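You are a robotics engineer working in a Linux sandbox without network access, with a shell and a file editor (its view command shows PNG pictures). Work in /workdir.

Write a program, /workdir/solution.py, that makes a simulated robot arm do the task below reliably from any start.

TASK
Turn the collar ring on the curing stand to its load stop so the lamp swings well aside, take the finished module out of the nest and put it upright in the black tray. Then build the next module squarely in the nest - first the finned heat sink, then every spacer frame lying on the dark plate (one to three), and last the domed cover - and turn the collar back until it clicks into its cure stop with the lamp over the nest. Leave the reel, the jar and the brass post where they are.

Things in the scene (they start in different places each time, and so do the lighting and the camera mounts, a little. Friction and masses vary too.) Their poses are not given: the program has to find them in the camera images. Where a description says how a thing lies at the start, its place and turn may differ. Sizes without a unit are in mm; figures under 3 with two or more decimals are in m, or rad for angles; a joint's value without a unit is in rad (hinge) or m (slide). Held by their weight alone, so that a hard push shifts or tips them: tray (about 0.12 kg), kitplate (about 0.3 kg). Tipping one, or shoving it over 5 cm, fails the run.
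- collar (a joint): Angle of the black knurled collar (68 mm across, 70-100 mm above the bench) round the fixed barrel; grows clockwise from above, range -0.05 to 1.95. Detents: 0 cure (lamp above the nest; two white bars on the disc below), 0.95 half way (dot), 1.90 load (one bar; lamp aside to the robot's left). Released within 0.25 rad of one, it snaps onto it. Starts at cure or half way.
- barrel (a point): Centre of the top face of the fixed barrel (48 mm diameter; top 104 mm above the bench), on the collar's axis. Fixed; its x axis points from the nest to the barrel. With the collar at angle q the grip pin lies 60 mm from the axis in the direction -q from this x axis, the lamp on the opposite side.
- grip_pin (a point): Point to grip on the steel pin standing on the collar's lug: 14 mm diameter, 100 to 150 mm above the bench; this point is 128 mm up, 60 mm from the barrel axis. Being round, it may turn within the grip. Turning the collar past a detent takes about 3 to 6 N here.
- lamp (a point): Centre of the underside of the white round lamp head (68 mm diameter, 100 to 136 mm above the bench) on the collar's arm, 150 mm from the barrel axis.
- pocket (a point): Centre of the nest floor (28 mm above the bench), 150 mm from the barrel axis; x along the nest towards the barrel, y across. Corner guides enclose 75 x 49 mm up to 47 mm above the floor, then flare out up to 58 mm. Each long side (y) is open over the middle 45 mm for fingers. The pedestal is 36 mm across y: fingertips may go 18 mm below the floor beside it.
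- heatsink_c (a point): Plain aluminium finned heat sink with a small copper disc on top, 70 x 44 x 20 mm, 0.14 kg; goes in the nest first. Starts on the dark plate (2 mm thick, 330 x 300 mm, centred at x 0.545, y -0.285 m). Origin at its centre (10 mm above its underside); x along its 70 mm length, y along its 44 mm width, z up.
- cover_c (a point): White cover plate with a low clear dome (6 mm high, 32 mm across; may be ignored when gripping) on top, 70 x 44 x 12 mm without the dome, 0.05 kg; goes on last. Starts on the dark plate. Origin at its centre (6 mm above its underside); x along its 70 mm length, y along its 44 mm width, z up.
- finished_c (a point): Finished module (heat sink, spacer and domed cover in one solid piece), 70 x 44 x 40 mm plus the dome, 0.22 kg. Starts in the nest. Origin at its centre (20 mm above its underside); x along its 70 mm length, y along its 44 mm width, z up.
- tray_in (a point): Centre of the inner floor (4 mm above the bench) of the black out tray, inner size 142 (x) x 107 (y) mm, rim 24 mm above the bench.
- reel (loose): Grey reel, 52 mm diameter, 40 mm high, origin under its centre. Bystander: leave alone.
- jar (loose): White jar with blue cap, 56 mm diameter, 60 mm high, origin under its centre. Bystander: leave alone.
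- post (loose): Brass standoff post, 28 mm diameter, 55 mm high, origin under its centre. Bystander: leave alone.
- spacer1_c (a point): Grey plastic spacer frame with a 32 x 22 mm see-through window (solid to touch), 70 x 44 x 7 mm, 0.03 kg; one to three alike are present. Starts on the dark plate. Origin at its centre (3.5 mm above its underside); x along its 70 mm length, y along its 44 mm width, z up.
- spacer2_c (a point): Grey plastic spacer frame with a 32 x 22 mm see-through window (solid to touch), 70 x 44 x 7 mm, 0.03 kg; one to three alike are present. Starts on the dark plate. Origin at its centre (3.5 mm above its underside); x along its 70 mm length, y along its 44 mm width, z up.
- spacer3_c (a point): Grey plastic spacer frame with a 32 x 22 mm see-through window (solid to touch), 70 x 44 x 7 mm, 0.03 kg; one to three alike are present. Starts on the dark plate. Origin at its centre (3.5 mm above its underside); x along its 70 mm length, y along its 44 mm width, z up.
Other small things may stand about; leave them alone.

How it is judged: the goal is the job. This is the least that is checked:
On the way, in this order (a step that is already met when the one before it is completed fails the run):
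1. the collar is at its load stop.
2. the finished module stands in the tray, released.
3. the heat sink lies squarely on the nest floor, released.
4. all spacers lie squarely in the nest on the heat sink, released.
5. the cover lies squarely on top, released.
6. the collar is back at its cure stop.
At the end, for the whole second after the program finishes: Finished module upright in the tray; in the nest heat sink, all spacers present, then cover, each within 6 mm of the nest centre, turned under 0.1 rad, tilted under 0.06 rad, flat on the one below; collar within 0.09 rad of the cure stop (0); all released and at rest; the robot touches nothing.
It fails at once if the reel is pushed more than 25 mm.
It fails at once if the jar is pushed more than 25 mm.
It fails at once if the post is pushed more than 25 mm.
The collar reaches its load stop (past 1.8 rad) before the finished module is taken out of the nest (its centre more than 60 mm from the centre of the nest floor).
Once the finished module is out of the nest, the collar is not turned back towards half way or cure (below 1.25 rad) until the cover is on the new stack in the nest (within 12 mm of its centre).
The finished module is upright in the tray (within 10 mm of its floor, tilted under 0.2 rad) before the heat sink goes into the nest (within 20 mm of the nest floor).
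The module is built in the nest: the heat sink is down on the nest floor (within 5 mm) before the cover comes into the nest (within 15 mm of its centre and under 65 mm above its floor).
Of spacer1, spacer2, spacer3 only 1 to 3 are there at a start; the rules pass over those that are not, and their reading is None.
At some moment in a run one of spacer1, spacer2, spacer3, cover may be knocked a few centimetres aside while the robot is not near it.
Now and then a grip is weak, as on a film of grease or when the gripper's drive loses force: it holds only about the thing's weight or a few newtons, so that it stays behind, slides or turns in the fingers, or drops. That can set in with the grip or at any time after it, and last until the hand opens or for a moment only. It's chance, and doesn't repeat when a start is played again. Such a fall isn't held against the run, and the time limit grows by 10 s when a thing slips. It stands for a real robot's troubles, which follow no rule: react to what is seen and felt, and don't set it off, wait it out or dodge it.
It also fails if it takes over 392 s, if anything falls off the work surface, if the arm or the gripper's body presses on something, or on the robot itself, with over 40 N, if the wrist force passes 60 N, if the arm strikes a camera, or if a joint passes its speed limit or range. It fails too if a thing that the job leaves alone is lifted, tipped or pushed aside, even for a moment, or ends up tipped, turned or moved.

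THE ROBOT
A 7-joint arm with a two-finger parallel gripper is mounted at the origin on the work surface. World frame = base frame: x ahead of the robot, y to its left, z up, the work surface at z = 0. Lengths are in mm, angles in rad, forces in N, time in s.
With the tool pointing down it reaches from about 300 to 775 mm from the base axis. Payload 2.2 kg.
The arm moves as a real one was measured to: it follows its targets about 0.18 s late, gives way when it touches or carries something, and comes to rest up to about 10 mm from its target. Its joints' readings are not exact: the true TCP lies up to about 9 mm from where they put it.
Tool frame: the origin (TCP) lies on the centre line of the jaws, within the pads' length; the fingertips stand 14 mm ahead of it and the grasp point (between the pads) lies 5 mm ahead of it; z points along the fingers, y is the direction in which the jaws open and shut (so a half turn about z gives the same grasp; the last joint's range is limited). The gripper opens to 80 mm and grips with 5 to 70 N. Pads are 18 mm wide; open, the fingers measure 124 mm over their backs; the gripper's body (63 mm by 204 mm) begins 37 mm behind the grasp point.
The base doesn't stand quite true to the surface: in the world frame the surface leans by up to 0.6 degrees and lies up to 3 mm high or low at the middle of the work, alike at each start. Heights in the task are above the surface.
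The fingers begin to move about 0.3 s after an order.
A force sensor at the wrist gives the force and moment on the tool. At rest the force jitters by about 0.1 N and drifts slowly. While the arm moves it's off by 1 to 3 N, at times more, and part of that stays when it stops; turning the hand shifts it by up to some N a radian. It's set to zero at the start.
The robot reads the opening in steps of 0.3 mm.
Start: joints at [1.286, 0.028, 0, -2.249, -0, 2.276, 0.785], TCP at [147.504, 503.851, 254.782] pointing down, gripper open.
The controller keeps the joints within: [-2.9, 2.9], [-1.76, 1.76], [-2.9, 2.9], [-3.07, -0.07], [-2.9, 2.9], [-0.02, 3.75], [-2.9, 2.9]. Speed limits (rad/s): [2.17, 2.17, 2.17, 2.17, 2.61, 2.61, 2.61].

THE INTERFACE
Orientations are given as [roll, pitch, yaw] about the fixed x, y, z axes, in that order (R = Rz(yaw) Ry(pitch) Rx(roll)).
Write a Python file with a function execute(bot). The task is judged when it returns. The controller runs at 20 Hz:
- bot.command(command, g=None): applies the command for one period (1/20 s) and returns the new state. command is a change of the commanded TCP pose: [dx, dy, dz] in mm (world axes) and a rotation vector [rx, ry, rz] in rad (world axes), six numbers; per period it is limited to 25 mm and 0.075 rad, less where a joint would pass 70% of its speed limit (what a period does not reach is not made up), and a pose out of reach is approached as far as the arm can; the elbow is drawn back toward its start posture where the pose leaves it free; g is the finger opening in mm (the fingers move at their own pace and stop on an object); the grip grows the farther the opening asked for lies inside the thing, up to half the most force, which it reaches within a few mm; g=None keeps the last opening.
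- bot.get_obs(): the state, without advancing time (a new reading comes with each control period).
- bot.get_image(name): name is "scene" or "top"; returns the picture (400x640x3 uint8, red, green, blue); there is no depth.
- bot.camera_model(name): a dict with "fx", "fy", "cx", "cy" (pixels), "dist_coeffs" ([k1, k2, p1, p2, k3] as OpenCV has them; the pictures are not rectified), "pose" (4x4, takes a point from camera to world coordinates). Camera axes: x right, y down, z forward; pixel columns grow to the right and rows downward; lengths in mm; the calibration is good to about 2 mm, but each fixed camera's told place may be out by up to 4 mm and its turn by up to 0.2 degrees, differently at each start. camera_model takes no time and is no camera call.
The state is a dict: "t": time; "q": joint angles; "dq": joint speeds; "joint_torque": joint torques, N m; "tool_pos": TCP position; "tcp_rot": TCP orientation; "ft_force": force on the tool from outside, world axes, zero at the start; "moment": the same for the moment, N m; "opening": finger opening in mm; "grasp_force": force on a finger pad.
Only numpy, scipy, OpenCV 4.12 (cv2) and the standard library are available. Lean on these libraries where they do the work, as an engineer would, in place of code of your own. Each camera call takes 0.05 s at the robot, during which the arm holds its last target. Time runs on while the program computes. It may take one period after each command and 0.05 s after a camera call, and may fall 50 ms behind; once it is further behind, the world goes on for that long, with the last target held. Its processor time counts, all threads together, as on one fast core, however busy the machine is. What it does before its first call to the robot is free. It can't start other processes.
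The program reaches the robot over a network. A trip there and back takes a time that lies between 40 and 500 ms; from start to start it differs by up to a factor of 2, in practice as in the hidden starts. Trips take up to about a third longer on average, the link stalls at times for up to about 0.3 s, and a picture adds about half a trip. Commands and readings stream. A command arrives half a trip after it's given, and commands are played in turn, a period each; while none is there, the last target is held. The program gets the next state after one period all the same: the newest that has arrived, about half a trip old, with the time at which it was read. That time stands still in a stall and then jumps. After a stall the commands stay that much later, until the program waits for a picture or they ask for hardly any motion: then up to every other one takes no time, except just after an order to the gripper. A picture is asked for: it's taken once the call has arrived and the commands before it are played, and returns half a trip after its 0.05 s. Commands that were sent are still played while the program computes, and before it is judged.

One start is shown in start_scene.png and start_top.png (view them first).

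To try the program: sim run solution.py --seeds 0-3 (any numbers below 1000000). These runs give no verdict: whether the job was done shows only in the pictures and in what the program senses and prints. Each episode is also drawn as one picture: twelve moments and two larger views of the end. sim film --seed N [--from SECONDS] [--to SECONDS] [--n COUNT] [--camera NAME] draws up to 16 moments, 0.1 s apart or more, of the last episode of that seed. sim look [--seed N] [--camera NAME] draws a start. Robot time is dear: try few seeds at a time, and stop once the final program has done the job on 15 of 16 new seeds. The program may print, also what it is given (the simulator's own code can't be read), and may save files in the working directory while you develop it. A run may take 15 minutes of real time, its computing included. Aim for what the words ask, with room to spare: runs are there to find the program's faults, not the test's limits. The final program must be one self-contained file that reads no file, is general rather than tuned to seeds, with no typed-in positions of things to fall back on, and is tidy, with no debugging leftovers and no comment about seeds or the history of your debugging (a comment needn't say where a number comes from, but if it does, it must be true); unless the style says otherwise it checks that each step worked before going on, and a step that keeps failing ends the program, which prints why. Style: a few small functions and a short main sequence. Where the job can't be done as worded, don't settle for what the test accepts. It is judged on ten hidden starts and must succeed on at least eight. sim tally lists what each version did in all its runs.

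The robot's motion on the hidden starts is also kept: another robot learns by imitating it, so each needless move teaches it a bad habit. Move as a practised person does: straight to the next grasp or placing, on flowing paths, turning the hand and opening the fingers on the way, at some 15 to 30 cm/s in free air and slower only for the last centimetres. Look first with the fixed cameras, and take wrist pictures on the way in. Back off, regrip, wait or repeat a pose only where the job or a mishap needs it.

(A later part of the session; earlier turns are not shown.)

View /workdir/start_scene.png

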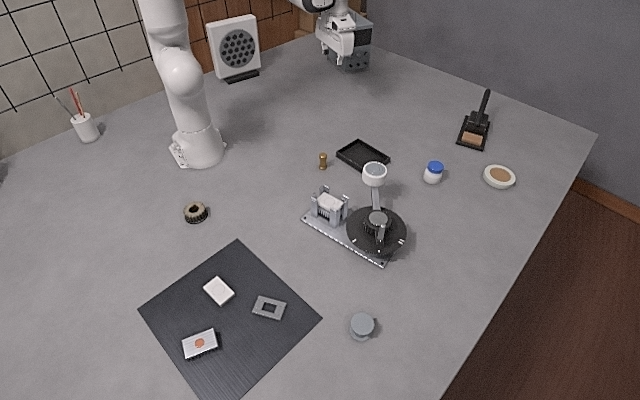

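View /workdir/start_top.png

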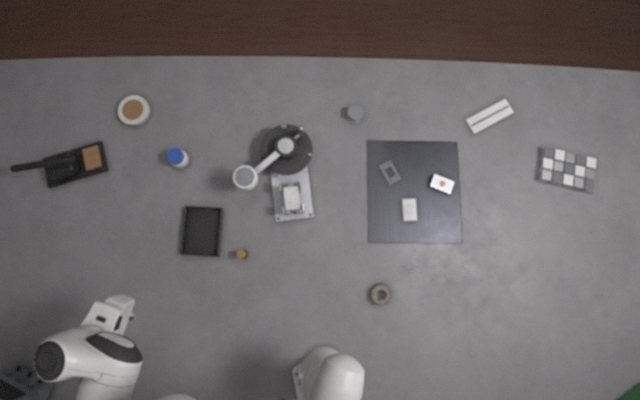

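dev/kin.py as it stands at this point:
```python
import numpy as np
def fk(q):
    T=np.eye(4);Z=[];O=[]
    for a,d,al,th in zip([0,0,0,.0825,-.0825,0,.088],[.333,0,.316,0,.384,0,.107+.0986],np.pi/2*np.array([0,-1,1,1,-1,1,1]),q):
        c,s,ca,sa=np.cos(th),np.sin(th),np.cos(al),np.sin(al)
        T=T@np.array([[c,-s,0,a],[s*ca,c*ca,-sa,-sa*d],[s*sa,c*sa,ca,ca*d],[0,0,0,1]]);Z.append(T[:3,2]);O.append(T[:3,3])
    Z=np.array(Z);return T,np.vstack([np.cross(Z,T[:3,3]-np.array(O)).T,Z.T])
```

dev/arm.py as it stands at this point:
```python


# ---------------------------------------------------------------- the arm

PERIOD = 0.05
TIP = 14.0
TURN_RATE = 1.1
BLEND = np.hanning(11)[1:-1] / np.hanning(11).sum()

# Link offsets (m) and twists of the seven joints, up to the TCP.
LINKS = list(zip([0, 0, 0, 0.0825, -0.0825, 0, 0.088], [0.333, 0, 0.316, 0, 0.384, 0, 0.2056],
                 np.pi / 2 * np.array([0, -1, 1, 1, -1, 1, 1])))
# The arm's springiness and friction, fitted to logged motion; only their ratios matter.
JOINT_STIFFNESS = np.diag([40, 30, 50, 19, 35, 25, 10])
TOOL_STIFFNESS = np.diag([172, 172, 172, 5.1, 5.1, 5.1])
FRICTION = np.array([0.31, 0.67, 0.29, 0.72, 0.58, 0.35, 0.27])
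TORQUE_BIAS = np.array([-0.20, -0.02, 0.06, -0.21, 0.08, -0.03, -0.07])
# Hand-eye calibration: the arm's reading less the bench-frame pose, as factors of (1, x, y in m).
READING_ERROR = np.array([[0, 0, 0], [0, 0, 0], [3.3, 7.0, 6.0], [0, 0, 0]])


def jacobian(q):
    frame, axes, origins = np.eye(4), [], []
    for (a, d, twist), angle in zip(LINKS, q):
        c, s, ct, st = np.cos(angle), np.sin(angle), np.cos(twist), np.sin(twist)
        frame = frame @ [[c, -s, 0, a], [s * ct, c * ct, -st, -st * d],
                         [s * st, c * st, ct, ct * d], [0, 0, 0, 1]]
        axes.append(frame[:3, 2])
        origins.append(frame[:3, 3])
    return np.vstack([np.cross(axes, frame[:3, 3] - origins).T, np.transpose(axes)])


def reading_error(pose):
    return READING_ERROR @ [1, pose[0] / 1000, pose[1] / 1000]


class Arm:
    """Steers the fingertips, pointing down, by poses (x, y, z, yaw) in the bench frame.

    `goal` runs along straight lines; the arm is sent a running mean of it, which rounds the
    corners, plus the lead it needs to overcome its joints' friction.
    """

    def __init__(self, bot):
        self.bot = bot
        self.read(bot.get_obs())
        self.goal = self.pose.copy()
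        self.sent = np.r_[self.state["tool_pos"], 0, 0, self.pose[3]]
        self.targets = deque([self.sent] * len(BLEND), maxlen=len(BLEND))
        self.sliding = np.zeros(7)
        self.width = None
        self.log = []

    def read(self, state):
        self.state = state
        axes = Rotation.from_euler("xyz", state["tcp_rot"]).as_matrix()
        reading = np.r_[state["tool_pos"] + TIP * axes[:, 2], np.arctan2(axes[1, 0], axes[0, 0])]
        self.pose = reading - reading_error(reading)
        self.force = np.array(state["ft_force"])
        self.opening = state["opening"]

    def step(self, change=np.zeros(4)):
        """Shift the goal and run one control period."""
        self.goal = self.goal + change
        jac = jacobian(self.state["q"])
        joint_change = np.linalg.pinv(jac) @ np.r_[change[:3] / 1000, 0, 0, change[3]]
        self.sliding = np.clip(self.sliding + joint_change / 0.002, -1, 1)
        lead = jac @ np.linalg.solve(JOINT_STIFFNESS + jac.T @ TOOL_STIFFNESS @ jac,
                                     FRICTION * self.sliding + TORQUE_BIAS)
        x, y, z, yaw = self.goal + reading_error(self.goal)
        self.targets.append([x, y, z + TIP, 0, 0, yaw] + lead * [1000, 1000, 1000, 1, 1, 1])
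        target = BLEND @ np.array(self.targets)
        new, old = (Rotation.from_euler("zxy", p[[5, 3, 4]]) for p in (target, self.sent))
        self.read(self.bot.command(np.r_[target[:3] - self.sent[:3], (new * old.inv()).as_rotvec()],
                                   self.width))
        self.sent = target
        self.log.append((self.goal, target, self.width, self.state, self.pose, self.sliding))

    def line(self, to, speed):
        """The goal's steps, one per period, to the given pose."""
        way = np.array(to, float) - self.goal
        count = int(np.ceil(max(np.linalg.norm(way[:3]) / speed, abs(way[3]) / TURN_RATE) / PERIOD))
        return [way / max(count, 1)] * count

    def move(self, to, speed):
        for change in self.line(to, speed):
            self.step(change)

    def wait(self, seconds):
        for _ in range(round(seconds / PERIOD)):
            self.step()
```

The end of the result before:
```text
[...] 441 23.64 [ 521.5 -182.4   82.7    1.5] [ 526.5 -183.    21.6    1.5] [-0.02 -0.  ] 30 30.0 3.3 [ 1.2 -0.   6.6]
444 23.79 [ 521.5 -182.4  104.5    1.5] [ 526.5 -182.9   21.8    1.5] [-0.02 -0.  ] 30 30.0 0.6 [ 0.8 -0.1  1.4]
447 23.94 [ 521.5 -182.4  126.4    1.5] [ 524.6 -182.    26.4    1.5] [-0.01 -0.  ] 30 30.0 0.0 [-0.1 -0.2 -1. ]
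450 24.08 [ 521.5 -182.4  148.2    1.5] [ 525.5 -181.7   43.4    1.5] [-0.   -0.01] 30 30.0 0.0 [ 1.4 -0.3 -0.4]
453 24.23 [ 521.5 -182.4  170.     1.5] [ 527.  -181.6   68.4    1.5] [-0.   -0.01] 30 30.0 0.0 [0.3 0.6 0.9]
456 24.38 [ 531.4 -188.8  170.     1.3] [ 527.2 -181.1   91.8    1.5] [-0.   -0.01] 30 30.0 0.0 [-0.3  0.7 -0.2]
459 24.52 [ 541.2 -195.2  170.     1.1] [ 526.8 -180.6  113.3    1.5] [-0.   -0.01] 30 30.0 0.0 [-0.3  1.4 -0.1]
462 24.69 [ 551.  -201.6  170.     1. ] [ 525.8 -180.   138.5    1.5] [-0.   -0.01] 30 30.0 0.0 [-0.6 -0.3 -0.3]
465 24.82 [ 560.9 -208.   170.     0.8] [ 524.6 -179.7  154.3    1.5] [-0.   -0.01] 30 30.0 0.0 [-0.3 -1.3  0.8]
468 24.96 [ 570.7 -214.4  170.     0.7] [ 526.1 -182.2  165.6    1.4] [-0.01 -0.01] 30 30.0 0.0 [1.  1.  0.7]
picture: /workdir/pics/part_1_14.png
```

```bash
cd /workdir/dev; cat > id6.py <<'E'
from kin import *
import pickle,glob,sys
from scipy.spatial.transform import Rotation as Rot
from scipy.optimize import least_squares
from scipy.ndimage import median_filter,uniform_filter1d,gaussian_filter1d
np.set_printoptions(precision=3,suppress=True,linewidth=220)
S=[]
for f in sys.argv[1:]:
    L=pickle.load(open(f,'rb'))[1];O=[l[3] for l in L];t=np.array([o['t'] for o in O]);k=np.arange(len(t));W=np.array([l[1] for l in L])
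    if 'cal_' in f: W=W[:,[0,1,2,4,5,3]]
    q=np.array([o['q'] for o in O]);dq=np.array([o['dq'] for o in O]);J=np.array([fk(a)[1] for a in q])
    R=Rot.from_euler('xyz',[o['tcp_rot'] for o in O]).as_matrix()
    M=np.c_[[o['tool_pos'] for o in O],R[:,1,2],-R[:,0,2],np.arctan2(R[:,1,0],R[:,0,0])]
    base=median_filter(t-k*.05,41);kk=(t-base)/.05;age=k-kk
    s=np.zeros_like(q)
    for i in range(1,len(q)): s[i]=np.clip(s[i-1]+(q[i]-q[i-1])/.002,-1,1)
    tu,iu=np.unique(t,return_index=True);tt=np.arange(t[0],t[-1],.01);sm=gaussian_filter1d(np.c_[[np.interp(tt,tu,dq[iu,j]) for j in range(7)]].T,5,axis=0,order=1)/.01
    ddq=np.c_[[np.interp(t,tt,sm[:,j]) for j in range(7)]].T
    F=np.array([o['ft_force'] for o in O]);gf=np.array([o['grasp_force'] for o in O])
    ok=(M[:,2]>(45 if 'cal_' in f else 30))&(age<1)&(k>20)&(uniform_filter1d(np.linalg.norm(F,axis=1),7)<3)&(abs(M[:,5])<3)
    S.append(dict(k=k,kk=kk,W=W,M=M,J=J,s=s,dq=dq,ddq=ddq,ok=ok,w=np.where((abs(dq[:,[0,2]]).max(1)<.1),1,.3)))
wt=np.array([1,1,1,200,200,200.]);U=[1e3,1e3,1e3,1,1,1]
def pred(x,d):
    J=d['J'];JT=J.transpose(0,2,1);mv=lambda A,v:(A@v[...,None])[...,0]
    K=np.diag(np.exp(x[:7]))+JT@(np.repeat(np.exp(x[7:9]),3)[:,None]*J)
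    tq=d['s']*x[9:16]+x[16:23]+d['dq']*x[23:30]+mv(JT,mv(J,d['dq'])*np.repeat(x[30:32],3))+d['ddq']*x[32:39]+mv(JT,mv(J,d['ddq'])*np.repeat([x[39],0],3))
    return mv(J,np.linalg.solve(K,tq[...,None])[...,0])*U
def cmd(d,D): return np.c_[[np.interp(d['kk']-D,d['k'],d['W'][:,j]) for j in range(6)]].T
x0=np.r_[np.log([40,30,50,25,35,25,10,200,6]),.3,.7,.3,.7,.55,.3,.27,np.zeros(7),[4,6,5,5,3,2,1],20,1,[.2,.3,.2,.2,.05,.05,.05],2];x=x0.copy()
pw=np.r_[300,np.ones(8)*10,np.ones(7)*10,np.ones(7)*10,np.ones(7)*2,.1,1,np.ones(7)*10,1]
for it in range(6):
    for d in S:
        p=pred(x,d);Ds=np.arange(1,14,.25)
        c=np.array([uniform_filter1d(np.minimum((((cmd(d,D)-d['M']-p)*wt)**2).sum(1),400)*d['ok'],17) for D in Ds]);d['D']=median_filter(Ds[c.argmin(0)],15)
        d['E']=cmd(d,d['D'])-d['M']
    x=least_squares(lambda x:np.concatenate([((d['E']-pred(x,d))*wt*d['w'][:,None])[d['ok']].ravel() for d in S]+[(x-x0)*pw]),x,loss='soft_l1',max_nfev=10).x
for d in S:
    r=(d['E']-pred(x,d))*wt;sl=d['ok']&(d['w']==1);print(np.median(abs(r[d['ok']]),0),r[sl].std(0),r[sl].mean(0),d['D'][d['ok']][::40])
print(np.exp(x[:9]));print(x[9:30].reshape(3,7),x[30:32],x[32:])
d=S[-1];r=(d['E']-pred(x,d))*wt
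for i in range(186,250,4):print(i,d['M'][i,:3],d['E'][i]*wt,r[i],d['dq'][i])
E
python3 id6.py ../data/cal_536.pkl ../data/calb_536.pkl
```

```text
[1.221 1.096 0.702 0.615 0.516 0.515] [1.939 1.557 1.138 1.209 0.747 1.846] [-0.231  0.172  0.02   0.172 -0.108  0.013] [4.25 4.5  4.75 5.75 6.   7.25 8.25 8.5  8.   5.   5.   4.75 4.5  7.   6.75 4.5  6.75 6.75 4.5  4.75 5.   4.75 4.75 8.   7.   7.   7.   7.5  7.  ]
[1.54  0.937 0.814 0.834 0.454 0.656] [2.55  1.355 1.449 1.519 0.786 1.645] [ 0.549 -0.311 -0.073 -0.248 -0.02  -0.678] [4.5  4.75 4.75 5.75 5.75 7.5  4.75 7.5  7.5  8.25 8.25]
[ 40.003  29.56   65.429   2.444  16.156  23.304   1.392 157.549   6.055]
[[ 0.254  0.782  0.24   0.258  0.431  0.271  0.107]
 [-0.165 -0.097  0.002 -0.088  0.056 -0.031 -0.019]
 [ 5.539  5.181 10.367  2.008  2.57   2.72   0.369]] [9.443 0.659] [ 0.404  0.501 -0.112 -0.115 -0.012  0.189 -0.003  2.026]
186 [ 601.66  -239.504  187.863] [-24.939  10.214   3.788  -1.01   -1.426  30.896] [ 1.623 -0.04   2.324  0.043 -0.454  1.612] [-0.105 -0.301  0.17  -0.481 -0.09   0.137 -0.855]
190 [ 581.014 -223.723  185.706] [-26.08   10.72    5.653  -1.854  -2.331  32.979] [ 1.383 -0.937  2.216 -0.312 -0.196  1.268] [-0.093 -0.316  0.162 -0.535 -0.07   0.197 -0.936]
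194 [ 560.334 -207.323  184.55 ] [-25.313   9.32    5.032  -2.378  -2.562  32.219] [ 0.914 -1.117  2.253 -0.538  0.225  0.978] [-0.072 -0.325  0.141 -0.516 -0.037  0.185 -0.928]
198 [ 542.139 -193.541  179.355] [-15.609   2.721 -10.287  -2.166  -2.035  20.621] [ 0.96  -1.677 -0.173 -0.013  0.304  1.226] [-0.018 -0.103  0.056 -0.367 -0.016  0.269 -0.525]
202 [ 531.376 -188.021  159.91 ] [ -4.803  -2.562 -19.718  -2.063  -1.565   8.83 ] [-2.268 -1.021  0.911 -0.128 -0.582  1.603] [-0.     0.139  0.    -0.194 -0.037  0.339 -0.098]
206 [ 527.304 -185.955  128.12 ] [ -0.67   -4.175 -21.053  -2.519  -1.206   3.515] [-3.408 -0.809  0.46  -1.198 -0.268 -0.51 ] [-0.002  0.308 -0.002 -0.023 -0.023  0.328 -0.001]
210 [ 526.216 -186.163  101.421] [  0.454  -3.475 -19.942  -3.338  -0.994   1.34 ] [-0.531  0.97   0.699 -1.885 -0.13  -2.07 ] [ 0.001  0.324 -0.026 -0.002 -0.015  0.32  -0.   ]
214 [ 522.969 -186.384   69.678] [  3.597  -2.666 -12.299  -3.664  -1.156   1.47 ] [ 2.513 -1.894  0.911 -1.647 -0.121 -2.489] [ 0.033  0.254 -0.031  0.004 -0.001  0.246  0.   ]
218 [ 520.903 -184.856   53.114] [ 6.195 -4.289 -3.918 -3.651 -1.386  1.285] [ 6.671 -3.03   1.594 -1.57  -0.55  -2.614] [ 0.025  0.099 -0.024  0.001  0.001  0.104 -0.   ]
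222 [ 520.831 -184.631   47.511] [ 9.426 -5.627 -5.322 -3.279 -1.27   1.154] [ 7.237 -3.631  1.437 -1.455 -0.877 -2.78 ] [ 0.019  0.057 -0.016  0.028 -0.002  0.043  0.001]
226 [ 523.455 -185.727   43.294] [10.171 -5.741 -7.584 -2.947 -1.135  1.158] [ 3.101 -1.717  1.556 -1.213 -0.836 -2.527] [ 0.015  0.103 -0.018  0.083 -0.001  0.031  0.001]
230 [ 525.943 -186.729   36.116] [ 8.356 -4.968 -7.94  -2.773 -1.139  1.166] [ 2.895 -1.632  1.424 -1.02  -0.801 -2.464] [ 0.016  0.114 -0.018  0.055  0.001  0.058  0.003]
234 [ 526.966 -187.123   29.261] [ 7.302 -4.556 -6.181 -2.56  -0.996  1.109] [ 2.019 -1.541 -4.688 -0.628  0.108 -2.34 ] [ 0.012  0.015 -0.011  0.035  0.014  0.018  0.004]
238 [ 527.797 -187.447   29.192] [ 6.446 -4.22  -6.378 -2.245 -0.86   0.993] [ 3.127 -1.913 -2.058 -0.403 -0.593 -3.002] [ 0.013 -0.    -0.012  0.001 -0.001  0.002 -0.004]
242 [ 527.843 -187.465   29.204] [ 6.391 -4.199 -6.399 -2.051 -0.915  0.88 ] [ 2.993 -1.63  -2.041 -0.249 -0.686 -2.951] [ 0.008  0.001 -0.011  0.003 -0.001 -0.003  0.   ]
246 [ 527.836 -187.454   29.161] [ 6.361 -4.193 -6.391 -1.887 -1.015  0.793] [ 3.078 -1.878 -2.031 -0.138 -0.833 -3.013] [ 0.006 -0.001 -0.007 -0.001 -0.001 -0.005  0.001]
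```

```bash
cd /workdir/dev; cat > id7.py <<'E'
import sys;sys.argv=['x','../data/cal_536.pkl','../data/calb_536.pkl']
exec(open('id6.py').read().split("for d in S:\n    r=")[0])
def Yg(q):
    T=np.eye(4);Ts=[]
    for a,d,al,th in zip([0,0,0,.0825,-.0825,0,.088],[.333,0,.316,0,.384,0,.107],np.pi/2*np.array([0,-1,1,1,-1,1,1]),q):
        c,s,ca,sa=np.cos(th),np.sin(th),np.cos(al),np.sin(al)
        T=T@np.array([[c,-s,0,a],[s*ca,c*ca,-sa,-sa*d],[s*sa,c*sa,ca,ca*d],[0,0,0,1]]);Ts.append(T)
    Y=np.zeros((7,28))
    for j in range(7):
        for i in range(j,7):
            V=np.vstack([Ts[i][:3,3]-Ts[j][:3,3],Ts[i][:3,:3].T]);Y[j,4*i:4*i+4]=np.cross(Ts[j][:3,2],V)[:,2]*9.81
    return Y
A=[];b=[];G=[];DQ=[];OK=[];DD=[]
for d,f in zip(S,sys.argv[1:]):
    O=[l[3] for l in pickle.load(open(f,'rb'))[1]]
    for i,o in enumerate(O):
        if i<20 or abs(o['dq']).max()>.15 :continue
        J=d['J'][i];e=d['E'][i]/U;Rz=Rot.from_euler('z',0);dl=np.linalg.pinv(J)@e;v=J@o['dq'];n=np.linalg.svd(J)[2][-1]
        Y=Yg(o['q']);X=np.c_[np.diag(dl),J[:3].T@e[:3],J[3:].T@e[3:],-np.diag(o['dq']),-J[:3].T@v[:3],-J[3:].T@v[3:],Y]
        A.append(X[[1,3,5]]);b.append(o['joint_torque'][[1,3,5]]);DQ.append(o['dq'][[1,3,5]]);OK.append(np.linalg.norm(o['ft_force'])<1.2 and o['opening']>50)
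A=np.array(A);b=np.array(b);w=np.ones(b.shape)
for it in range(15):
    x=np.linalg.lstsq((A*w[...,None]).reshape(-1,46),(b*w).ravel(),rcond=1e-9)[0];r=b-A@x;w=1/np.sqrt(.05+abs(r))
print(x[:9],x[9:18],np.median(abs(r),0),r.std(0))
fr=b-A[...,18:]@x[18:];DQ=np.array(DQ);OK=np.array(OK)
for j in range(3):
    print([(lo,np.median(fr[m,j]).round(2),fr[m,j].std().round(2)) for lo,hi in zip([-.15,-.06,-.02,-.008,.008,.02,.06],[-.06,-.02,-.008,.008,.02,.06,.15]) if (m:=OK&(DQ[:,j]>lo)&(DQ[:,j]<hi)).sum()>2])
E
python3 id7.py
```

```text
[  0.     38.36    0.     20.383   0.     21.599  -0.    345.044  -2.028] [-0.     6.802  0.     3.939  0.     2.224 -0.    21.319  0.813] [0.088 0.064 0.03 ] [0.509 0.237 0.1  ]
[(-0.15, np.float64(-2.03), np.float64(1.51)), (-0.06, np.float64(-2.67), np.float64(0.66)), (-0.008, np.float64(-0.79), np.float64(1.17)), (0.008, np.float64(1.06), np.float64(0.08)), (0.02, np.float64(1.04), np.float64(0.31)), (0.06, np.float64(0.86), np.float64(0.36))]
[(-0.008, np.float64(1.17), np.float64(1.16)), (0.008, np.float64(1.29), np.float64(0.21)), (0.02, np.float64(1.28), np.float64(0.12)), (0.06, np.float64(1.28), np.float64(0.22))]
[(-0.15, np.float64(-0.55), np.float64(0.08)), (-0.06, np.float64(-0.38), np.float64(0.14)), (-0.02, np.float64(-0.38), np.float64(0.0)), (-0.008, np.float64(0.16), np.float64(0.41)), (0.008, np.float64(0.48), np.float64(0.06)), (0.02, np.float64(0.48), np.float64(0.02)), (0.06, np.float64(0.47), np.float64(0.03))]
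```

```bash
cd /workdir/dev; python3 - <<'E'
s=open('id6.py').read()
s=s.replace("J=d['J'];JT=J.transpose(0,2,1);","J0=d['J'];J=J0.copy();J[:,0]+=x[40]*J0[:,4];J[:,1]-=x[40]*J0[:,3];JT=J.transpose(0,2,1);").replace("return mv(J,np.lin","return mv(J0,np.lin")
s=s.replace("200,6]),.3,.7,.3,.7,.55,.3,.27,np.zeros(7),[4,6,5,5,3,2,1],20,1,[.2,.3,.2,.2,.05,.05,.05],2]","400,15]),1,1.5,1,1.5,.95,.48,.53,np.zeros(7),[4,6,5,5,3,2,1],37,2,[.2,.3,.2,.2,.05,.05,.05],2,.1]")
s=s.replace("pw=np.r_[300,np.ones(8)*10,np.ones(7)*10,np.ones(7)*10,np.ones(7)*2,.1,1,np.ones(7)*10,1]","pw=np.r_[np.ones(7)*300,3,3,np.ones(4)*3,300,300,300,np.ones(7)*10,np.ones(7)*30,.1,1,np.ones(7)*30,1,10]")
open('id8.py','w').write(s)
E
python3 id8.py ../data/cal_536.pkl ../data/calb_536.pkl
```

```text
[1.088 0.975 0.647 0.799 0.396 0.491] [2.212 1.634 1.156 1.271 0.67  1.919] [-0.349  0.37   0.012  0.179 -0.076 -0.051] [4.5  4.75 4.75 5.75 6.   7.5  8.25 8.25 8.   5.   5.25 4.75 4.75 6.75 7.   4.5  6.75 6.75 4.75 5.   4.75 4.75 4.75 8.25 7.   7.   7.   7.25 7.25]
[1.174 0.859 0.906 0.93  0.419 0.597] [2.798 1.399 1.4   1.606 0.787 1.775] [ 0.29  -0.273 -0.104 -0.198  0.071 -0.741] [4.5  4.75 4.75 5.75 5.5  7.5  4.75 7.75 7.5  7.75 8.5 ]
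[ 39.97   29.989  50.012  24.41   34.891  24.977   9.981 549.609  21.991]
[[ 0.621  1.547  0.353  1.131  0.952  0.474  0.531]
 [-0.214 -0.069 -0.264 -0.296  0.139 -0.06  -0.104]
 [ 4.045  6.508  5.007  6.666  3.035  2.161  1.674]] [43.413  2.685] [ 0.198  0.745  0.153 -0.121  0.056  0.223  0.001  5.961  0.122]
186 [ 601.66  -239.504  187.863] [-24.939  10.214   3.788  -1.01   -1.426  30.896] [ 0.32   0.801  2.404 -0.576 -0.447  1.295] [-0.105 -0.301  0.17  -0.481 -0.09   0.137 -0.855]
190 [ 581.014 -223.723  185.706] [-26.08   10.72    5.653  -1.854  -2.331  32.979] [ 0.226  0.381  2.457 -1.022 -0.535  1.083] [-0.093 -0.316  0.162 -0.535 -0.07   0.197 -0.936]
194 [ 560.334 -207.323  184.55 ] [-25.313   9.32    5.032  -2.378  -2.562  32.219] [-0.126  0.533  2.459 -1.125 -0.17   0.951] [-0.072 -0.325  0.141 -0.516 -0.037  0.185 -0.928]
198 [ 542.139 -193.541  179.355] [-15.539   2.625  -8.44   -2.184  -2.061  20.288] [ 1.046 -0.263  1.375 -0.575  0.065  0.942] [-0.018 -0.103  0.056 -0.367 -0.016  0.269 -0.525]
202 [ 531.376 -188.021  159.91 ] [ -4.803  -2.562 -19.718  -2.063  -1.565   8.83 ] [-0.675 -1.     0.224 -0.695 -0.049  1.257] [-0.     0.139  0.    -0.194 -0.037  0.339 -0.098]
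206 [ 527.304 -185.955  128.12 ] [ -0.67   -4.175 -21.053  -2.519  -1.206   3.515] [-0.988 -0.94  -0.234 -1.772  0.241 -0.953] [-0.002  0.308 -0.002 -0.023 -0.023  0.328 -0.001]
210 [ 526.216 -186.163  101.421] [  0.454  -3.475 -19.942  -3.338  -0.994   1.34 ] [ 1.849  0.552 -0.028 -2.34   0.278 -2.528] [ 0.001  0.324 -0.026 -0.002 -0.015  0.32  -0.   ]
214 [ 522.969 -186.384   69.678] [  3.597  -2.666 -12.299  -3.664  -1.156   1.47 ] [ 4.866 -1.686  0.43  -1.627  0.011 -3.013] [ 0.033  0.254 -0.031  0.004 -0.001  0.246  0.   ]
218 [ 520.903 -184.856   53.114] [ 6.195 -4.289 -3.918 -3.651 -1.386  1.285] [ 8.192 -2.507  1.248 -1.323 -0.081 -3.123] [ 0.025  0.099 -0.024  0.001  0.001  0.104 -0.   ]
222 [ 520.831 -184.631   47.511] [ 9.15  -5.528 -4.883 -3.281 -1.253  1.152] [ 7.297 -2.51   1.627 -1.045 -0.024 -3.297] [ 0.019  0.057 -0.016  0.028 -0.002  0.043  0.001]
226 [ 523.455 -185.727   43.294] [10.171 -5.741 -7.584 -2.947 -1.135  1.158] [ 2.15  -0.257  1.794 -0.777 -0.03  -3.05 ] [ 0.015  0.103 -0.018  0.083 -0.001  0.031  0.001]
230 [ 525.943 -186.729   36.116] [ 8.353 -4.966 -8.376 -2.773 -1.141  1.167] [ 2.112 -0.191  1.305 -0.614 -0.18  -2.993] [ 0.016  0.114 -0.018  0.055  0.001  0.058  0.003]
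234 [ 526.966 -187.123   29.261] [ 7.301 -4.555 -6.245 -2.561 -0.997  1.11 ] [ 0.646  0.166 -4.247 -0.124  0.728 -2.888] [ 0.012  0.015 -0.011  0.035  0.014  0.018  0.004]
238 [ 527.797 -187.447   29.192] [ 6.444 -4.219 -6.38  -2.245 -0.862  0.993] [ 1.854 -0.224 -1.56   0.059  0.096 -3.539] [ 0.013 -0.    -0.012  0.001 -0.001  0.002 -0.004]
242 [ 527.843 -187.465   29.204] [ 6.372 -4.19  -6.418 -2.055 -0.929  0.887] [ 1.731  0.067 -1.549  0.212 -0.009 -3.478] [ 0.008  0.001 -0.011  0.003 -0.001 -0.003  0.   ]
246 [ 527.836 -187.454   29.161] [ 6.354 -4.189 -6.398 -1.888 -1.023  0.797] [ 1.861 -0.155 -1.511  0.338 -0.164 -3.543] [ 0.006 -0.001 -0.007 -0.001 -0.001 -0.005  0.001]
```

```bash
cd /workdir/dev; python3 - <<'E'
s=open('arm.py').read()
a=s.index("# Link offsets");b=s.index("# Hand-eye")
s=s[:a]+'''# Link offsets (m) and twists of the seven joints, up to the TCP.
LINKS = list(zip([0, 0, 0, 0.0825, -0.0825, 0, 0.088], [0.333, 0, 0.316, 0, 0.384, 0, 0.2056],
                 np.pi / 2 * np.array([0, -1, 1, 1, -1, 1, 1])))
# The arm as springs and dampers at the joints and the wrist (SI units), fitted to logged motion.
JOINT_SPRING = np.diag([40, 30, 50, 25, 35, 25, 10])
JOINT_DAMPER = np.diag([4, 6.5, 5, 6.5, 3, 2.2, 1.6])
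WRIST_SPRING = np.diag([550, 550, 550, 22, 22, 22])
WRIST_DAMPER = np.diag([43, 43, 43, 2.7, 2.7, 2.7])
WRIST_MASS = np.diag([7, 7, 7, 0, 0, 0])
WRIST_HEIGHT = 0.12
FRICTION = np.array([0.62, 1.55, 0.35, 1.2, 0.95, 0.47, 0.53])
TORQUE_BIAS = np.array([-0.21, -0.07, -0.26, -0.30, 0.14, -0.06, -0.10])
EVEN_LAG = 0.13
'''+s[b:]
a=s.index("def jacobian");b=s.index("def reading_error")
s=s[:a]+'''def kinematics(q):
    """The TCP's frame and Jacobian (in m) at the given joint angles."""
    frame, axes, origins = np.eye(4), [], []
    for (a, d, twist), angle in zip(LINKS, q):
        c, s, ct, st = np.cos(angle), np.sin(angle), np.cos(twist), np.sin(twist)
        frame = frame @ [[c, -s, 0, a], [s * ct, c * ct, -st, -st * d],
                         [s * st, c * st, ct, ct * d], [0, 0, 0, 1]]
        axes.append(frame[:3, 2])
        origins.append(frame[:3, 3])
    return frame, np.vstack([np.cross(axes, frame[:3, 3] - origins).T, np.transpose(axes)])


def jacobian_at(tcp, yaw, q):
    """The Jacobian with the TCP at the given place, pointing down, in the posture nearest q."""
    down = Rotation.from_euler("xyz", [np.pi, 0, yaw])
    frame, jacobian = kinematics(q)
    for _ in range(2):
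        error = np.r_[tcp / 1000 - frame[:3, 3],
                      (down * Rotation.from_matrix(frame[:3, :3].T)).as_rotvec()]
        q = q + np.linalg.pinv(jacobian, 0.02) @ error
        frame, jacobian = kinematics(q)
    return jacobian


'''+s[b:]
a=s.index("        jac = jacobian(");b=s.index("        target = BLEND")
s=s[:a]+'''        x, y, z, yaw = self.goal + reading_error(self.goal)
        tcp = np.array([x, y, z + TIP])
        velocity = np.r_[change[:3] / 1000, 0, 0, change[3]] / PERIOD
        self.targets.append(np.r_[tcp, 0, 0, yaw] + self.lead(tcp, yaw, velocity))
'''+s[b:]
s=s.replace('''    def step(self''','''    def lead(self, tcp, yaw, velocity):
        """How far the target must stand off for the springs to beat friction, drag and inertia."""
        jacobian = jacobian_at(tcp, yaw, np.array(self.state["q"]))
        wrist = jacobian.copy()
        wrist[:2] += WRIST_HEIGHT * np.array([jacobian[4], -jacobian[3]])
        rates = np.linalg.pinv(jacobian, 0.02) @ velocity
        self.sliding = np.clip(self.sliding + rates * PERIOD / 0.002, -1, 1)
        push = WRIST_DAMPER @ velocity + WRIST_MASS @ (velocity - self.velocity) / PERIOD
        torque = FRICTION * self.sliding + TORQUE_BIAS + JOINT_DAMPER @ rates + wrist.T @ push
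        self.velocity = velocity
        stretch = jacobian @ np.linalg.solve(JOINT_SPRING + wrist.T @ WRIST_SPRING @ wrist, torque)
        return (stretch - EVEN_LAG * velocity) * [1000, 1000, 1000, 1, 1, 1]

    def step(self''')
s=s.replace("        self.width = None\n","        self.velocity = np.zeros(6)\n        self.width = None\n")
open('arm.py','w').write(s)
E
cat > desc.py <<'E'
import pickle,numpy as np,sys
np.set_printoptions(precision=1,suppress=True,linewidth=200)
L=pickle.load(open(sys.argv[1],'rb'))[1];G=np.array([l[0] for l in L]);P=np.array([l[4] for l in L])
dz=np.diff(G[:,2]);vert=(dz<0)&(abs(np.diff(G[:,:2],axis=0)).sum(1)<.6)
i=0
while i<len(dz):
    if vert[i]:
        j=i
        while j<len(dz) and dz[j]<=0 and abs(G[j+1,:2]-G[j,:2]).sum()<.6:j+=1
        g=G[j];e=min(j+4,len(P)-1);o=[]
        for h in (90,60,40,25,12,5):
            k=np.nonzero(P[i:e,2]<g[2]+h)[0]
            if len(k) and G[i,2]>g[2]+h:o.append(f'{h}:{P[i+k[0],:2]-g[:2]}')
        print(g,*o,'end',(P[e]-g)*[1,1,1,1000]);i=j
    i+=1
E
cat vision.py arm.py cal_main.py > cal.py; cd ..; sim run dev/cal.py --seeds 14; python3 dev/desc.py data/calb_536.pkl
```

```text
seed 14: ran (96.3 s, 0.48 s of it while the program computed)
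  peaks (forces smoothed over 0.04 s; joint_speed as a share of its limit): {'wrist_N': 9.89, 'joint_speed': 0.47}
  printed:
    [ 617.07 -255.26    0.65] [ 616.96 -252.41    9.8     0.66] [ 617.43 -253.1     9.52    0.67] 43.8 -> [ 530.16 -187.72    9.68    1.47] [-0.6  0.5  2.6] [ 523.78 -184.82    1.44] 0.9 43.8
    [ 523.78 -184.82    1.44] [ 522.19 -185.25    9.51    1.45] [ 523.06 -184.49    9.64    1.45] 43.8 -> [ 6.0956e+02 -2.3898e+02  9.8200e+00  2.0000e-02] [-0.7  0.4  1.8] [ 6.0420e+02 -2.3721e+02 -1.0000e-02] 0.92 43.8
    [ 6.0420e+02 -2.3721e+02 -1.0000e-02] [ 6.0276e+02 -2.3704e+02  9.7100e+00 -1.0000e-02] [ 6.0317e+02 -2.3696e+02  9.8100e+00 -1.0000e-02] 43.8 -> [ 3.9943e+02 -4.9370e+01  7.8000e+00  1.0000e-01] [-0.9  0.1  3.1] [ 4.0101e+02 -5.0500e+01  7.0000e-02] 0.51 43.8
    [ 4.0101e+02 -5.0500e+01  7.0000e-02] [ 3.995e+02 -5.148e+01  6.670e+00  7.000e-02] [ 3.9967e+02 -5.0620e+01  6.6700e+00  7.0000e-02] 43.8 -> [ 5.1905e+02 -4.9990e+01  6.8500e+00 -1.0000e-01] [-0.8  0.1  1.8] [ 5.2006e+02 -5.1920e+01 -1.0000e-01] 0.7 43.8
    [ 5.2006e+02 -5.1920e+01 -1.0000e-01] [ 5.1849e+02 -5.3840e+01  7.1500e+00 -1.0000e-01] [ 5.1891e+02 -5.2230e+01  7.2100e+00 -1.0000e-01] 43.8 -> [639.79 -49.55   8.12   1.37] [-0.7  0.3  2.1] [634.66 -43.18   1.39] 0.78 43.8
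    [634.66 -43.18   1.39] [633.38 -43.95   8.1    1.39] [634.02 -43.53   7.88   1.39] 43.8 -> [ 650.78 -367.13   10.12   -0.67] [-0.4  0.7  1.7] [ 648.23 -365.48   -0.7 ] 0.92 43.8
seed 14 drawn, picture: /workdir/pics/film_21_14.png
1 run
[ 617.1 -255.3   10.     0.6] 90:[-4.3  2.5] 60:[-0.4  1.8] 40:[0.1 1.6] 25:[-0.4  2.3] 12:[0.3 3.1] 5:[0.4 3. ] end [ 0.4  2.1 -0.5 22.2]
[ 530.  -190.     7.     1.5] 90:[1.7 1.4] 60:[0.3 2.3] 40:[-0.2  2.5] 25:[-1.3  3. ] 12:[-0.9  2.9] 5:[-1.   2.8] end [ -0.6   1.5  -0.4 -26.9]
[ 523.8 -184.8   10.     1.4] 90:[-3.1  1.9] 60:[-0.8  1. ] 40:[ 0.5 -0.3] 25:[-1.5 -0.3] 12:[-1.5 -0.9] 5:[-1.2 -1.3] end [-0.6  0.3 -0.3  0.7]
[ 610. -240.    7.   -0.] 90:[-6.  2.] 60:[-2.6  0.5] 40:[-1.9  0.3] 25:[-2.6  0.9] 12:[-2.   1.2] 5:[-1.9  1.3] end [-0.9  1.4 -0.  18.5]
[ 604.2 -237.2   10.    -0. ] 90:[-4.8  1.3] 60:[-1.6 -0.8] 40:[-1.4 -1.4] 25:[-1.9 -1.1] 12:[-1.3 -0.3] 5:[-1.1 -0.2] end [-1.   0.2 -0.2  2.5]
[400.  -50.    5.    0.1] 90:[ 0.6 -1.9] 60:[-0.7 -1. ] 40:[-1.3 -0.2] 25:[-2.3  0.5] 12:[-2.   0.9] 5:[-2.   0.9] end [-1.4  0.8 -1.1  2.4]
[401.  -50.5   8.    0.1] 90:[-2.3  2. ] 60:[-0.1  0.1] 40:[ 0.  -0.7] 25:[-1.2 -0.3] 12:[-1.  -0.6] 5:[-0.9 -1.1] end [-1.3 -0.1 -1.3  1.2]
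[520.  -50.    5.   -0.1] 90:[-6.1  0.7] 60:[-1.6 -0.6] 40:[-1.7 -0.4] 25:[-2.5  0.4] 12:[-2.1  0.2] 5:[-2.1  0.1] end [-1.2 -0.  -0.6 -0.2]
[520.1 -51.9   8.   -0.1] 90:[-4.3  0.3] 60:[-0.7  0.3] 40:[-0.4  0. ] 25:[-1.5 -0.5] 12:[-1.1 -1.2] 5:[-0.9 -1.6] end [-1.1 -0.3 -0.8  1.2]
[640.  -50.    5.    1.4] 90:[-5.6  2.4] 60:[-1.5  1.9] 40:[-1.1  1.7] 25:[-2.   1.6] 12:[-1.6  1. ] 5:[-1.6  0.8] end [ -0.9  -0.7  -0.2 -23.7]
[634.7 -43.2   8.    1.4] 90:[-6.  -0.7] 60:[-1.5 -1.5] 40:[-0.9 -2.4] 25:[-1.3 -2.4] 12:[-0.8 -1.6] 5:[-0.8 -1. ] end [-0.6 -0.4 -0.1  1.6]
[ 650.  -370.     7.    -0.7] 90:[-4.6  3.7] 60:[-0.9  3.8] 40:[-0.4  3.4] 25:[-1.   3.6] 12:[-0.5  3.7] 5:[-0.5  3.6] end [ 0.1  3.3 -0.1 26.9]
```

```bash
cd /workdir/dev; python3 - <<'E'
s=open('arm.py').read()
s=s.replace("EVEN_LAG = 0.13","EVEN_LAG = 0.05").replace("TURN_RATE = 1.1","TURN_RATE = 1.0").replace("rates * PERIOD / 0.002","rates * PERIOD / 0.006")
s=s.replace("[[0, 0, 0], [0, 0, 0], [3.3","[[5.5, 0, 0], [0, 0, 0], [3.3")
s=s.replace('''        target = BLEND @ np.array(self.targets)
''','''        stride = BLEND @ np.array(self.targets) - self.sent
        joint_stride = self.inverse @ (stride / [1000, 1000, 1000, 1, 1, 1])
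        target = self.sent + stride / max(1, np.linalg.norm(stride[:3]) / 24, np.linalg.norm(stride[3:]) / 0.072,
                                          (abs(joint_stride) / JOINT_STRIDE).max())
''').replace("rates = np.linalg.pinv(jacobian, 0.02) @ velocity","self.inverse = np.linalg.pinv(jacobian, 0.02)\n        rates = self.inverse @ velocity")
s=s.replace("BLEND = np","JOINT_STRIDE = 0.6 * PERIOD * np.array([2.17, 2.17, 2.17, 2.17, 2.61, 2.61, 2.61])\nBLEND = np")
open('arm.py','w').write(s)
E
cat vision.py arm.py cal_main.py > cal.py; cd ..; sim run dev/cal.py --seeds 2; python3 dev/desc.py data/calb_580.pkl || python3 dev/desc.py data/calb_579.pkl
```

```text
seed 2: stopped at 87.93 s: the arm or the gripper's body pressed on something with over 40 N (gripper body/arm wrist3 on collar_c4) (87.93 s, 0.42 s of it while the program computed)
  peaks (forces smoothed over 0.04 s; joint_speed as a share of its limit): {'wrist_N': 49.94, 'joint_speed': 0.41}
  printed:
    [ 4.4201e+02 -2.3081e+02  2.6000e-01] [ 4.4187e+02 -2.2889e+02  8.8800e+00  2.5000e-01] [ 4.4209e+02 -2.3050e+02  7.9900e+00  2.8000e-01] 43.8 -> [ 4.4012e+02 -3.6876e+02  8.5700e+00  2.0000e-01] [-0.4 -0.3  0.9] [ 4.4117e+02 -3.6505e+02  1.6000e-01] 0.92 43.8
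    [ 4.4117e+02 -3.6505e+02  1.6000e-01] [ 4.4033e+02 -3.6405e+02  9.9400e+00  1.6000e-01] [ 4.4066e+02 -3.6387e+02  9.8600e+00  1.6000e-01] 43.8 -> [4.8784e+02 1.5090e+02 2.5110e+01 1.1000e-01] [ 0.5  0.5 12.8] [ 4.9929e+02  1.4869e+02 -1.3000e-01] 0.72 43.8
    [ 4.9929e+02  1.4869e+02 -1.3000e-01] [ 4.9834e+02  1.4757e+02  7.0400e+00 -1.3000e-01] [ 4.9854e+02  1.4726e+02  6.9600e+00 -1.3000e-01] 43.8 -> [420.39  89.96   7.41   1.4 ] [-0.5  0.1  2.3] [420.21  89.15   1.38] 0.85 43.8
    [420.21  89.15   1.38] [419.51  89.04   6.82   1.38] [419.51  88.93   6.75   1.39] 43.8 -> [620.49 166.9    8.04   0.  ] [-0.6 -0.2  1.7] [ 6.2249e+02  1.6579e+02 -1.0000e-02] 0.87 43.8
    [ 6.2249e+02  1.6579e+02 -1.0000e-02] [ 6.2174e+02  1.6396e+02  7.7100e+00 -1.0000e-02] [621.91 163.69   7.69  -0.  ] 43.8 -> [430.68 328.56   8.47   0.  ] [-0.8 -0.1  3.9] [ 4.3283e+02  3.2611e+02 -3.0000e-02] 0.84 43.8
seed 2 drawn, picture: /workdir/pics/film_22_2.png
1 run
Traceback (most recent call last):
  File "/workdir/dev/desc.py", line 3, in <module>
    L=pickle.load(open(sys.argv[1],'rb'))[1];G=np.array([l[0] for l in L]);P=np.array([l[4] for l in L])
                  ~~~~^^^^^^^^^^^^^^^^^^
FileNotFoundError: [Errno 2] No such file or directory: 'data/calb_580.pkl'
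Traceback (most recent call last):
  File "/workdir/dev/desc.py", line 3, in <module>
    L=pickle.load(open(sys.argv[1],'rb'))[1];G=np.array([l[0] for l in L]);P=np.array([l[4] for l in L])
                  ~~~~^^^^^^^^^^^^^^^^^^
FileNotFoundError: [Errno 2] No such file or directory: 'data/calb_579.pkl'
```

```bash
cd /workdir/dev; cat > fitcal.py <<'E'
import numpy as np
from scipy.optimize import least_squares
np.set_printoptions(precision=3,suppress=True)
# part before, hand at grip, hand at release, part after
A=[[(617.07,-255.26),(617.43,-253.1,.67),(530.16,-187.72,1.47),(523.78,-184.82,1.44)],
[(523.78,-184.82),(523.06,-184.49,1.45),(609.56,-238.98,.02),(604.2,-237.21,-.01)],
[(604.2,-237.21),(603.17,-236.96,-.01),(399.43,-49.37,.1),(401.01,-50.5,.07)],
[(401.01,-50.5),(399.67,-50.62,.07),(519.05,-49.99,-.1),(520.06,-51.92,-.1)],
[(520.06,-51.92),(518.91,-52.23,-.1),(639.79,-49.55,1.37),(634.66,-43.18,1.39)],
[(634.66,-43.18),(634.02,-43.53,1.39),(650.78,-367.13,-.67),(648.23,-365.48,-.7)],
[(617.07,-255.26),(615.65,-254.19,.67),(527.83,-187.42,1.49),(521.53,-182.41,1.46)]]
B=[[(442.01,-230.81),(442.09,-230.5,.28),(440.12,-368.76,.2),(441.17,-365.05,.16)],
[(499.29,148.69),(498.54,147.26,-.13),(420.39,89.96,1.4),(420.21,89.15,1.38)],
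[(420.21,89.15),(419.51,88.93,1.39),(620.49,166.9,0),(622.49,165.79,-.01)],
[(622.49,165.79),(621.91,163.69,0),(430.68,328.56,0),(432.83,326.11,-.03)]]
D=A+[[a,np.add(b,[5.5,0,0]),np.add(c,[5.5,0,0]),d] for a,b,c,d in B]
def f(x):
    E=x.reshape(2,3);r=[]
    for a,b,c,d in D:
        tb,tc=(np.array(p[:2])-E@[1,p[0]/1e3,p[1]/1e3] for p in(b,c))
        al=(a-tb)@[np.cos(b[2]),np.sin(b[2])];r+=list(d[:2]-tc-al*np.array([np.cos(c[2]),np.sin(c[2])]))
    return np.r_[r,x[[1,2,4,5]]*.08]
s=least_squares(f,np.zeros(6));print(s.x.reshape(2,3),s.fun[:-4].reshape(-1,2),np.mean([c[2]-d[2] for a,b,c,d in D]))
E
python3 fitcal.py
```

```text
[[ 4.483  2.743  1.785]
 [ 1.935 -2.102  8.262]] [[-0.975  0.219]
 [ 0.62   0.454]
 [ 0.345 -1.117]
 [-0.006 -0.814]
 [-0.348 -0.168]
 [ 1.65   0.303]
 [-1.028  0.276]
 [ 1.192  1.782]
 [-0.023  0.076]
 [ 0.853  0.888]
 [ 1.34   1.283]] 0.02090909090909093
```

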